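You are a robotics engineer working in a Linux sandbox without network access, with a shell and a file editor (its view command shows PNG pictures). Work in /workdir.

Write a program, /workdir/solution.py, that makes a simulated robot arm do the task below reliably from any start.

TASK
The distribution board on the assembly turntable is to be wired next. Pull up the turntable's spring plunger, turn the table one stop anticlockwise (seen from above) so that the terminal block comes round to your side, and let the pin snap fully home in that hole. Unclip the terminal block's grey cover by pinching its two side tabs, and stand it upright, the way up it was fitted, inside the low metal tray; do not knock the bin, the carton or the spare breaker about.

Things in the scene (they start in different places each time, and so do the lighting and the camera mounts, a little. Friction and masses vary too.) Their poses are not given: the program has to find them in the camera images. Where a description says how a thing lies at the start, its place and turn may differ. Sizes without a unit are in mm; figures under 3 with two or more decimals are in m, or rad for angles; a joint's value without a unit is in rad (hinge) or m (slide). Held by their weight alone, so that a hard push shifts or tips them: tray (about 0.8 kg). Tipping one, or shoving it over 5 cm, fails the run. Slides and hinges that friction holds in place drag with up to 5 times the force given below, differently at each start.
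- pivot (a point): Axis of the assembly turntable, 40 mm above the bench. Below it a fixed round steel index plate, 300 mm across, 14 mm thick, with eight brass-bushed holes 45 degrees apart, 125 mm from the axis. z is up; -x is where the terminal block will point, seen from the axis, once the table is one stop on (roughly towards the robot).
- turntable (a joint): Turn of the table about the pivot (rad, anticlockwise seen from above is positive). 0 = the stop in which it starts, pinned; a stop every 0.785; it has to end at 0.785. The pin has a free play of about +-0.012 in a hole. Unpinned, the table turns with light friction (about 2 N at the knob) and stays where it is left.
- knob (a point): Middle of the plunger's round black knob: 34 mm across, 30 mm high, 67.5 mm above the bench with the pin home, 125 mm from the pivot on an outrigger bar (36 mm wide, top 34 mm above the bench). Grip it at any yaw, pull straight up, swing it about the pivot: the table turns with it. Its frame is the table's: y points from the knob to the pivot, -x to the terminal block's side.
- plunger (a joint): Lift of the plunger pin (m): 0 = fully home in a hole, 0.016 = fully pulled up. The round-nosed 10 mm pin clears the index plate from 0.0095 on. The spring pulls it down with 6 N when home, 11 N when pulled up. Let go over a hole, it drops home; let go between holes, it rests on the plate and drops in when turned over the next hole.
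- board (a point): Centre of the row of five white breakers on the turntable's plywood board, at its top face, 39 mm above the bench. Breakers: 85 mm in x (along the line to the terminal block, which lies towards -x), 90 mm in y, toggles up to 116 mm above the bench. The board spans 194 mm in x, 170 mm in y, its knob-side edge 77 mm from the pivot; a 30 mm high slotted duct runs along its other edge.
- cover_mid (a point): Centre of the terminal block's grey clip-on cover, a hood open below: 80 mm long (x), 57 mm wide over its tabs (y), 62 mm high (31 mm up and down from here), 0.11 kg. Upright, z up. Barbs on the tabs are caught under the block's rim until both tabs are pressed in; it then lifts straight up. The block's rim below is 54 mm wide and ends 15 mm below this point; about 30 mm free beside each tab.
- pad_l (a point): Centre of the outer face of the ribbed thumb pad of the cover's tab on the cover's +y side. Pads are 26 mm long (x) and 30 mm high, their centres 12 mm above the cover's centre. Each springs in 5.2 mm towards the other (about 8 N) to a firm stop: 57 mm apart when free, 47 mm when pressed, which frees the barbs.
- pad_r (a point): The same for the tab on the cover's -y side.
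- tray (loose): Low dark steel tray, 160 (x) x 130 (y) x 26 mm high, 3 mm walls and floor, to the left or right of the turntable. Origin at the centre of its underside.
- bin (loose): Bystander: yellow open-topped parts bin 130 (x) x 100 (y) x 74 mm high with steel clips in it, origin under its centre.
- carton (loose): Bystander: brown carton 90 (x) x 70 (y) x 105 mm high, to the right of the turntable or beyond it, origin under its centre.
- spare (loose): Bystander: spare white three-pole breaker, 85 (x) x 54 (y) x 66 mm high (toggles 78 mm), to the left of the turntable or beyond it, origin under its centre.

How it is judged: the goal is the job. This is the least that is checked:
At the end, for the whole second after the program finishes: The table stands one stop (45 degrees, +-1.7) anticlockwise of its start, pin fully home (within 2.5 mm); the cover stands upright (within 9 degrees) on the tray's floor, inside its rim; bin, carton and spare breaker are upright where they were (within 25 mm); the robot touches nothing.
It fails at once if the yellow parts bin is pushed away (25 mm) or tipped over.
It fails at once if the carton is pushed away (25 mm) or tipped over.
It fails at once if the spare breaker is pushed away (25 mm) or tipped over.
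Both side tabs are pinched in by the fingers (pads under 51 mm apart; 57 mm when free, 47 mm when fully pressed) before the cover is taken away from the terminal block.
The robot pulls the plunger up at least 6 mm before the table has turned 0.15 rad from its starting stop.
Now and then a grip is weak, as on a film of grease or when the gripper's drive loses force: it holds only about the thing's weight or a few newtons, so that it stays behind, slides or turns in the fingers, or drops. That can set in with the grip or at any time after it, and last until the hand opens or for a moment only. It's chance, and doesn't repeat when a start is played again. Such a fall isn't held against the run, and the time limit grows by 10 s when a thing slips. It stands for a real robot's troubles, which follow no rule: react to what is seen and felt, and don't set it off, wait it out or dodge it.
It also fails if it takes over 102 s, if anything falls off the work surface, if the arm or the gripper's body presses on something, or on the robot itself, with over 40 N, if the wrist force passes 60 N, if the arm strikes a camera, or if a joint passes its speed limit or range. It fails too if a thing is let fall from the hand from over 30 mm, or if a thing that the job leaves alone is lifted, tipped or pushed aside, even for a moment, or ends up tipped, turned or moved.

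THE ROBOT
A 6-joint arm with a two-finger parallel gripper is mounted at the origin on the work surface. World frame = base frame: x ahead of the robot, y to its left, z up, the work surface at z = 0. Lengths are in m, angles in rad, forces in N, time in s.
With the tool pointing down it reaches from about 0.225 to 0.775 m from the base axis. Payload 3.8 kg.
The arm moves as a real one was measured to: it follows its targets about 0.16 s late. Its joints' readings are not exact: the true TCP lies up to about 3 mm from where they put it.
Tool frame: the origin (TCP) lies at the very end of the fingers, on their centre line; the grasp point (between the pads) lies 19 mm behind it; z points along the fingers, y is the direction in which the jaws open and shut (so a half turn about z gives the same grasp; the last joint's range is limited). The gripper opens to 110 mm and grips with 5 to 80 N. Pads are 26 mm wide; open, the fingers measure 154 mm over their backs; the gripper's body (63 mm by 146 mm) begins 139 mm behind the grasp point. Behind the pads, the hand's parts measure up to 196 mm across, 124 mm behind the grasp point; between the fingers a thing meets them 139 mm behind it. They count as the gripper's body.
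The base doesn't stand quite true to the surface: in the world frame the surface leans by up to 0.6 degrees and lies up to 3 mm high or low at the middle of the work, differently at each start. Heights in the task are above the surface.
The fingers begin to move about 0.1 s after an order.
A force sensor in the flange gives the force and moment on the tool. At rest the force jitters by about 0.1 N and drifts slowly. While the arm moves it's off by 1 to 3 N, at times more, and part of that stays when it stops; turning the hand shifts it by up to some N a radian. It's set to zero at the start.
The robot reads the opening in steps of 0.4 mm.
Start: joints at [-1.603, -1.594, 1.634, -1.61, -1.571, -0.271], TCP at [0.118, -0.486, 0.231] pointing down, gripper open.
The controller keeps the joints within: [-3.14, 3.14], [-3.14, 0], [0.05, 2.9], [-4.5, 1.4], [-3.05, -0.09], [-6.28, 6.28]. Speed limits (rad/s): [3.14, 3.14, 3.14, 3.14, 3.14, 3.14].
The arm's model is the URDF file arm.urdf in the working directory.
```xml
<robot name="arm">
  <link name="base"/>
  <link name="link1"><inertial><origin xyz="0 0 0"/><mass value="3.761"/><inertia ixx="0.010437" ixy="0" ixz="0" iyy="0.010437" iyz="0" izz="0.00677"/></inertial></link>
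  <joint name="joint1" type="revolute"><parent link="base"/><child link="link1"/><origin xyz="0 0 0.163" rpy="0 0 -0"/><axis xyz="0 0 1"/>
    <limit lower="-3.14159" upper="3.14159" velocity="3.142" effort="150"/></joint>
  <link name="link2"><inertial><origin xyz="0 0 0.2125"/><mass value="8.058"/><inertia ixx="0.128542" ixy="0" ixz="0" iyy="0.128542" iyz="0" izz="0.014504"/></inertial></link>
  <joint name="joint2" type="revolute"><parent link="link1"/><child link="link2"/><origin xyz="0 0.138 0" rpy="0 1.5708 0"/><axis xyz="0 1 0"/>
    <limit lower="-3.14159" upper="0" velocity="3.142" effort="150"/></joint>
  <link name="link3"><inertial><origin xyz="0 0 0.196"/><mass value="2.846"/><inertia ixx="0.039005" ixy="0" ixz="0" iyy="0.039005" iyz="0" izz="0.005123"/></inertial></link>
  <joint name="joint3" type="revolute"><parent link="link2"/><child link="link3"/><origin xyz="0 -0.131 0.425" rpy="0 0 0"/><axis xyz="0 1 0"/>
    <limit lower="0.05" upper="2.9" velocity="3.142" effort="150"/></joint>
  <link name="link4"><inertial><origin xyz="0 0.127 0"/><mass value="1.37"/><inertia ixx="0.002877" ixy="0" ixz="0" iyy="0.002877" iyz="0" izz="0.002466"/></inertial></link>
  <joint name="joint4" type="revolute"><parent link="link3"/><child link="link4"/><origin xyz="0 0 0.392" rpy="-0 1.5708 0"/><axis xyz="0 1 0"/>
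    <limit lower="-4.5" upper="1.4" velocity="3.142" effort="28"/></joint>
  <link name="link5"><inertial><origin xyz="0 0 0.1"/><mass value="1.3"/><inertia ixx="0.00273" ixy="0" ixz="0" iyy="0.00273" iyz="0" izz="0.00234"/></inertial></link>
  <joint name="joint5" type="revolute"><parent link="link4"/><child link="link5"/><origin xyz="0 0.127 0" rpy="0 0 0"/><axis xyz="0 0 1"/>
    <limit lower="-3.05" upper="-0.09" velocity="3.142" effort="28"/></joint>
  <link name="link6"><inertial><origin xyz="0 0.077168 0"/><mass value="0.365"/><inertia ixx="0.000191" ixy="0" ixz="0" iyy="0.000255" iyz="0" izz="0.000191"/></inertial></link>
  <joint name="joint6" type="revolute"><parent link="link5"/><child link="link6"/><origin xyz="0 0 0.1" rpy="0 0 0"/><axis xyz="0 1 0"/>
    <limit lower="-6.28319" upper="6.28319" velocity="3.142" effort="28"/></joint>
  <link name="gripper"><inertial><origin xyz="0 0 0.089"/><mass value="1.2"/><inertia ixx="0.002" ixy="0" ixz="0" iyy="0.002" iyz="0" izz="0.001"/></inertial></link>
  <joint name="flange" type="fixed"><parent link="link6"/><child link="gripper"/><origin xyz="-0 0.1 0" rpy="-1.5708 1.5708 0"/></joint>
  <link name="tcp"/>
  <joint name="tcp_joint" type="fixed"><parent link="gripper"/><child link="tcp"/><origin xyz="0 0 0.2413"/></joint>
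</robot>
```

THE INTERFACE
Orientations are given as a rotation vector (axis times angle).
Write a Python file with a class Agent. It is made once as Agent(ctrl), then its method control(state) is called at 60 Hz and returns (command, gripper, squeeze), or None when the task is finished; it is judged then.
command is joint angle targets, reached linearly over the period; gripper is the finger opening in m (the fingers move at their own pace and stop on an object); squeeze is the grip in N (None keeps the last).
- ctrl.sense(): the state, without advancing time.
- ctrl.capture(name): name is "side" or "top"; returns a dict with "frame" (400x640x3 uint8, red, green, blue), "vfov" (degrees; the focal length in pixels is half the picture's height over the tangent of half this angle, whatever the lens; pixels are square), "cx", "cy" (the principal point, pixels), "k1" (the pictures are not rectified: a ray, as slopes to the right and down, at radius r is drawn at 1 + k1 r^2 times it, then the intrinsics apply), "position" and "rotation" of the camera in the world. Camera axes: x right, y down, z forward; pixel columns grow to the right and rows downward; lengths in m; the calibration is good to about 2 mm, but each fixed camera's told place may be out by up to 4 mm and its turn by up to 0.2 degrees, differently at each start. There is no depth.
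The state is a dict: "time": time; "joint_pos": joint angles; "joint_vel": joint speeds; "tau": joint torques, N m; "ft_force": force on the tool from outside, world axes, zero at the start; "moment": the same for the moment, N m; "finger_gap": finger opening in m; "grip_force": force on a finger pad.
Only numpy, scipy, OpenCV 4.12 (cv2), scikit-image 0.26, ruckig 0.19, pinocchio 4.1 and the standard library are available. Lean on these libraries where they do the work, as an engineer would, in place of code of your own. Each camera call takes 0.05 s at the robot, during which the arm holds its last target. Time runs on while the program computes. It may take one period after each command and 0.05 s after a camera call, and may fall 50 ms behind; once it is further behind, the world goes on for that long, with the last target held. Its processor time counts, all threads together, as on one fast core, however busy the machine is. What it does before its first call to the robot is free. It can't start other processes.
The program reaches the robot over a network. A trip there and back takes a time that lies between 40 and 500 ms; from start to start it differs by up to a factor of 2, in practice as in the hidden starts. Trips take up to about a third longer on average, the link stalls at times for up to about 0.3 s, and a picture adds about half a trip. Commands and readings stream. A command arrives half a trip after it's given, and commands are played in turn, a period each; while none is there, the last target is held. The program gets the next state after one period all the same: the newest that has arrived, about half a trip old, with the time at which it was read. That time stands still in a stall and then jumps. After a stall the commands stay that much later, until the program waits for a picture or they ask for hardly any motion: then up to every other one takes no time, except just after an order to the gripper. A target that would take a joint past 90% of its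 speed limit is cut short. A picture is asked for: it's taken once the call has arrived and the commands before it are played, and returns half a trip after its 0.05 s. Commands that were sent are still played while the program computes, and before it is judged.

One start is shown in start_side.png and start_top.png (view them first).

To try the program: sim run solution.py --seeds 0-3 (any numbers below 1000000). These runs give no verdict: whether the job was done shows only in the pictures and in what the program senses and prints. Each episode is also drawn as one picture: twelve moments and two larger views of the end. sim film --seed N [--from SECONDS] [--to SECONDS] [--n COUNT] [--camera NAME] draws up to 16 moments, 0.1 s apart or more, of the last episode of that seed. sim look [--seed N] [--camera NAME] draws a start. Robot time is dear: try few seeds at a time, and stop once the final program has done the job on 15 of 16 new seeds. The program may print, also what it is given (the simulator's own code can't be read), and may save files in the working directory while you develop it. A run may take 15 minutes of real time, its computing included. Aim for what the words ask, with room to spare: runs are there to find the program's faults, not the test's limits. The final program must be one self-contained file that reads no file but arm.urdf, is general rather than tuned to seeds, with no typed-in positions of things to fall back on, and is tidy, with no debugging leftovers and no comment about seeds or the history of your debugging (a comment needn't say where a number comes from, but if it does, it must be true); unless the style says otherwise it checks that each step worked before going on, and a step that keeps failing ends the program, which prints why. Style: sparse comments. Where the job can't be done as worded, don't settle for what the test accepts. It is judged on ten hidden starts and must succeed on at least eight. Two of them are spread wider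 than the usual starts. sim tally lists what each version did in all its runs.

View /workdir/start_side.png

View /workdir/start_top.png

```bash
cd /workdir; ls -la; sim --help; sim run --help; sim look --help; sim film --help; nproc; python -V
```

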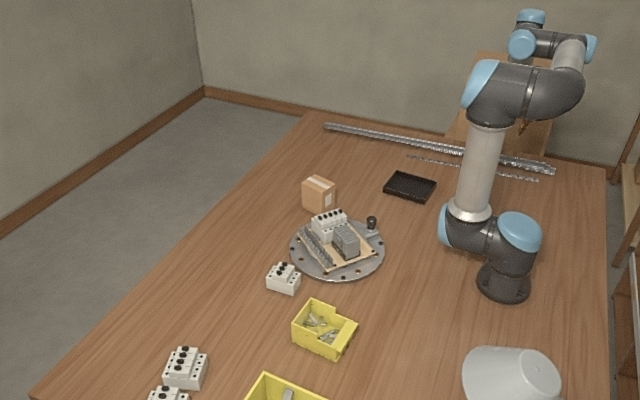

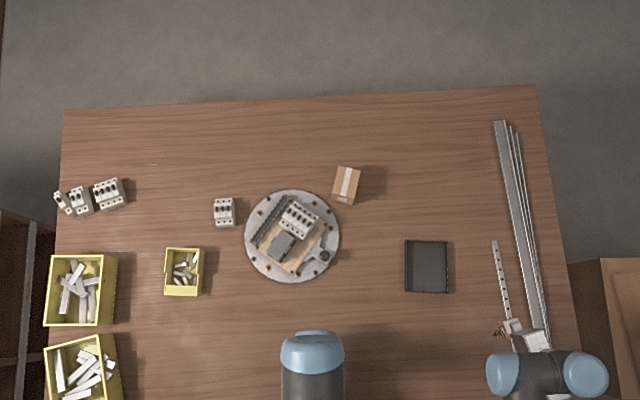

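```text
total 716
drwxr-xr-x  3 agent agent   4096 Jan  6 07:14 .
drwxr-xr-x 23 root  root    4096 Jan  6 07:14 ..
-rw-r--r--  1 agent agent   2853 Jan  1  1970 arm.urdf
drwxr-xr-x  2 agent agent   4096 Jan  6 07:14 pics
-rw-r--r--  1 agent agent 354779 Jan  1  1970 start_side.png
-rw-r--r--  1 agent agent 360324 Jan  1  1970 start_top.png
usage: sim [-h] {run,look,film,tally} ...

positional arguments:
  {run,look,film,tally}

options:
  -h, --help            show this help message and exit
usage: sim run [-h] [--seeds SEEDS] [--film] program

positional arguments:
  program

options:
  -h, --help     show this help message and exit
  --seeds SEEDS
  --film
usage: sim look [-h] [--seed SEED] [--camera CAMERA]

options:
  -h, --help       show this help message and exit
  --seed SEED
  --camera CAMERA
usage: sim film [-h] [--seed SEED] [--from START] [--to STOP] [--n N]
                [--camera CAMERA]

options:
  -h, --help       show this help message and exit
  --seed SEED
  --from START
  --to STOP
  --n N
  --camera CAMERA
4
Python 3.13.15
```

```bash
cd /workdir; ls pics; for s in 1 2; do sim look --seed $s; done; sim look --seed 1 --camera top; ls pics; sim tally; python -c "import matplotlib; print('mpl')"; python -c "import mujoco"; pip list 2>/dev/null
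```

```bash
cd /workdir; python -c "
import cv2
a=cv2.imread('start_top.png')[150:310,200:400];b=cv2.imread('start_side.png')[160:320,250:450]
import numpy as np
cv2.imwrite('/tmp/z.png',np.vstack([cv2.resize(x,None,fx=5,fy=5,interpolation=cv2.INTER_CUBIC) for x in (a,b)]))"
```

View /tmp/z.png

```text
picture: /workdir/pics/look_1.png
picture: /workdir/pics/look_2.png
picture: /workdir/pics/look_3.png
look_1.png
look_2.png
look_3.png
no runs yet
Traceback (most recent call last):
  File "<string>", line 1, in <module>
    import matplotlib; print('mpl')
    ^^^^^^^^^^^^^^^^^
ModuleNotFoundError: No module named 'matplotlib'
```

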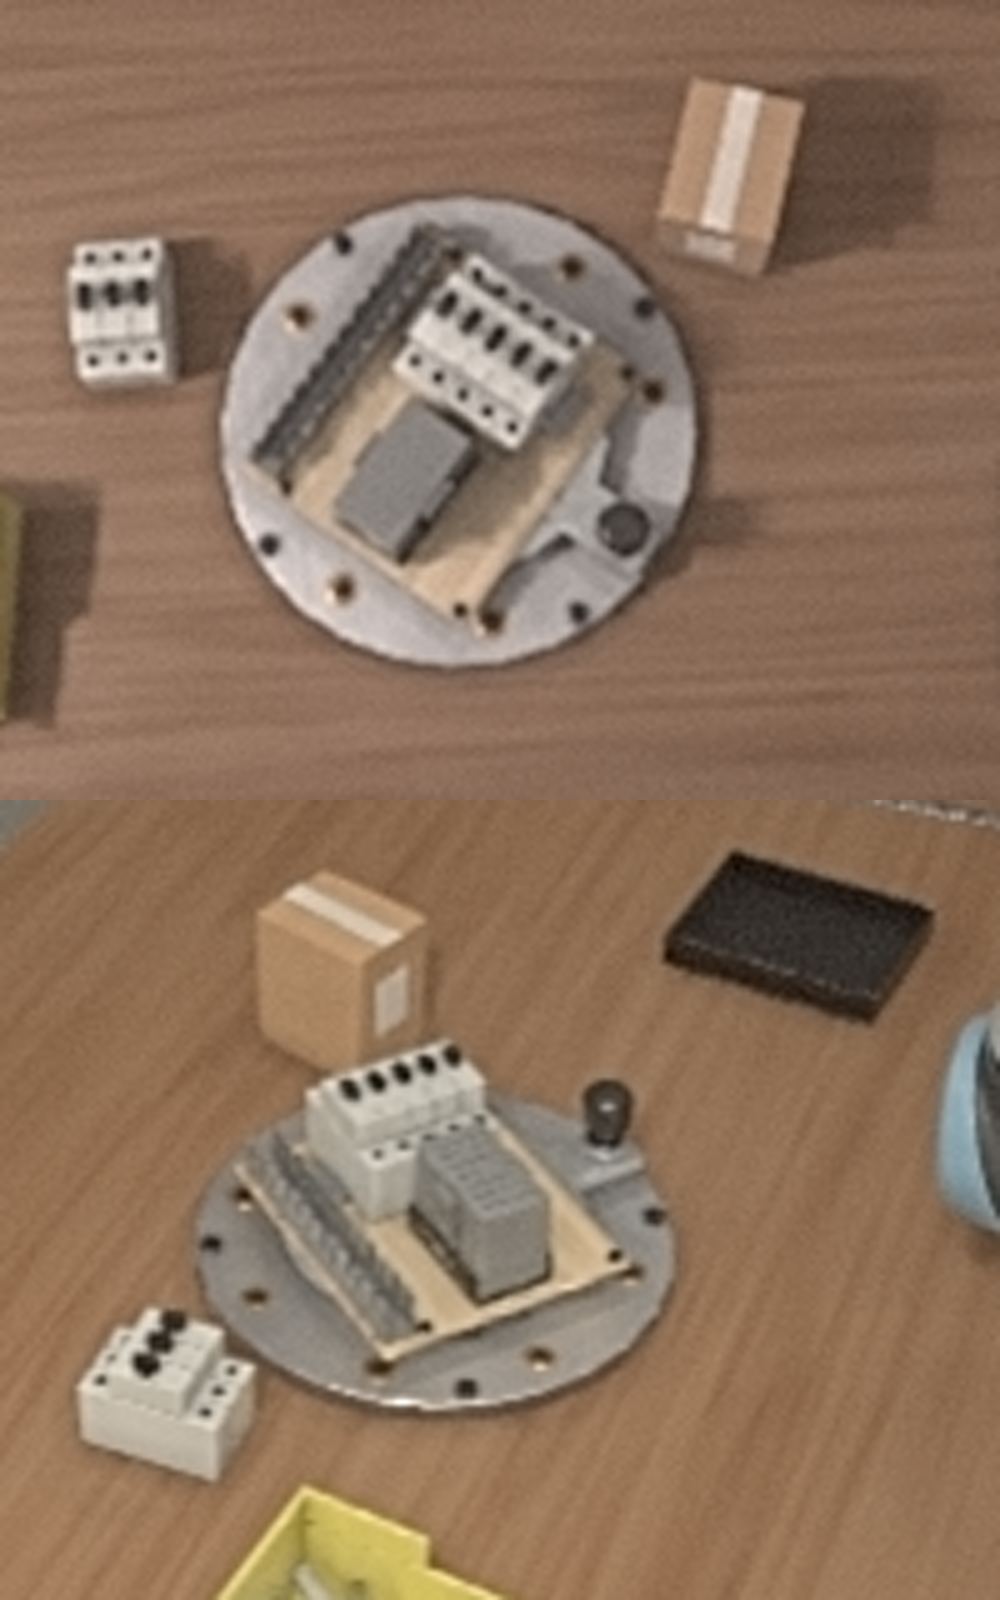

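```bash
cd /workdir; mkdir -p data; cat > grab.py <<'E'
import pickle,time,glob,numpy as np
class Agent:
    def __init__(s,ctrl):
        d={}
        t=[ctrl.sense()['time']]
        for n in('top','side'):
            d[n]=[]
            for i in range(2):
                d[n].append(ctrl.capture(n)); t.append(ctrl.sense()['time'])
        k=len(glob.glob('/workdir/data/s*.pkl'))
        pickle.dump(d,open('/workdir/data/s%02d.pkl'%k,'wb'))
        print(k,np.round(t,2))
        if k==0:
            print(ctrl.sense())
            for n in d: print({a:b for a,b in d[n][0].items() if a!='frame'})
    def control(s,st): return None
E
sim run grab.py --seeds 0-11; ls data pics
```

```text
seed 0: ran (3.04 s)
  peaks (forces smoothed over 0.04 s; joint_speed as a share of its limit): {'wrist_N': 0.03, 'joint_speed': 0.0}
  printed:
    2 [0.   0.27 0.72 1.19 1.61]
seed 1: ran (3.7 s)
  peaks (forces smoothed over 0.04 s; joint_speed as a share of its limit): {'wrist_N': 0.03, 'joint_speed': 0.0}
  printed:
    1 [0.   0.42 0.92 1.49 2.22]
seed 2: ran (3.75 s)
  peaks (forces smoothed over 0.04 s; joint_speed as a share of its limit): {'wrist_N': 0.03, 'joint_speed': 0.0}
  printed:
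    0 [0.   0.38 1.01 1.61 2.28]
    {'time': 2.275, 'joint_pos': array([-1.603296, -1.594296,  1.633776, -1.61028 , -1.570776, -0.271332]), 'joint_vel': array([-2.26653862e-04,  5.79146605e-04,  2.23920194e-04, -1.17568352e-03,
            4.55138146e-05,  1.21026618e-03]), 'tau': array([-1.45711645e-01, -2.32894563e+01, -2.45781812e+01, -2.81479122e+00,
            6.61800469e-03,  3.02732382e-03]), 'ft_force': array([-0.07460957, -0.11713352,  0.08711463]), 'moment': array([-5.22735810e-03, -1.46842207e-03, -9.91040828e-05]), 'grip_force': 0.0, 'finger_gap': 0.110495}
    {'vfov': 44.09264369685072, 'cx': 313.063382366199, 'cy': 198.92111474669036, 'k1': 0.03577287627915125, 'position': array([ 2.42297947e-01, -4.21996827e-04,  1.58811668e+00]), 'rotation': array([-2.02740584,  2.17771389, -0.24268755])}
    {'vfov': 42.387949818454814, 'cx': 319.9278605468449, 'cy': 207.28186379682293, 'k1': 0.05368456306743718, 'position': array([0.08374055, 1.21086999, 1.09256635]), 'rotation': array([-0.52445046,  2.61466129, -1.29804099])}
seed 3: ran (3.81 s)
  peaks (forces smoothed over 0.04 s; joint_speed as a share of its limit): {'wrist_N': 0.02, 'joint_speed': 0.0}
  printed:
    3 [0.   0.45 1.01 1.72 2.32]
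seed 4: ran (3.29 s)
  peaks (forces smoothed over 0.04 s; joint_speed as a share of its limit): {'wrist_N': 0.03, 'joint_speed': 0.0}
  printed:
    5 [0.   0.37 0.9  1.35 1.81]
seed 5: ran (3.43 s)
  peaks (forces smoothed over 0.04 s; joint_speed as a share of its limit): {'wrist_N': 0.02, 'joint_speed': 0.0}
  printed:
    4 [0.   0.48 1.   1.47 1.96]
seed 6: ran (3.55 s)
  peaks (forces smoothed over 0.04 s; joint_speed as a share of its limit): {'wrist_N': 0.02, 'joint_speed': 0.0}
  printed:
    6 [0.   0.38 0.95 1.55 2.08]
seed 7: ran (3.53 s)
  peaks (forces smoothed over 0.04 s; joint_speed as a share of its limit): {'wrist_N': 0.04, 'joint_speed': 0.0}
  printed:
    7 [0.   0.42 0.97 1.53 2.07]
seed 8: ran (3.07 s)
  peaks (forces smoothed over 0.04 s; joint_speed as a share of its limit): {'wrist_N': 0.04, 'joint_speed': 0.0}
  printed:
    8 [0.   0.34 0.78 1.25 1.65]
seed 9: ran (4.12 s)
  peaks (forces smoothed over 0.04 s; joint_speed as a share of its limit): {'wrist_N': 0.03, 'joint_speed': 0.0}
  printed:
    9 [0.   0.55 1.25 1.87 2.62]
seed 10: ran (3.73 s)
  peaks (forces smoothed over 0.04 s; joint_speed as a share of its limit): {'wrist_N': 0.03, 'joint_speed': 0.0}
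  printed:
    11 [0.   0.41 1.02 1.62 2.25]
seed 11: ran (3.6 s)
  peaks (forces smoothed over 0.04 s; joint_speed as a share of its limit): {'wrist_N': 0.02, 'joint_speed': 0.0}
  printed:
    10 [0.   0.44 0.9  1.53 2.05]
12 run
data:
s00.pkl
s01.pkl
s02.pkl
s03.pkl
s04.pkl
s05.pkl
s06.pkl
s07.pkl
s08.pkl
s09.pkl
s10.pkl
s11.pkl

pics:
look_1.png
look_2.png
look_3.png
```

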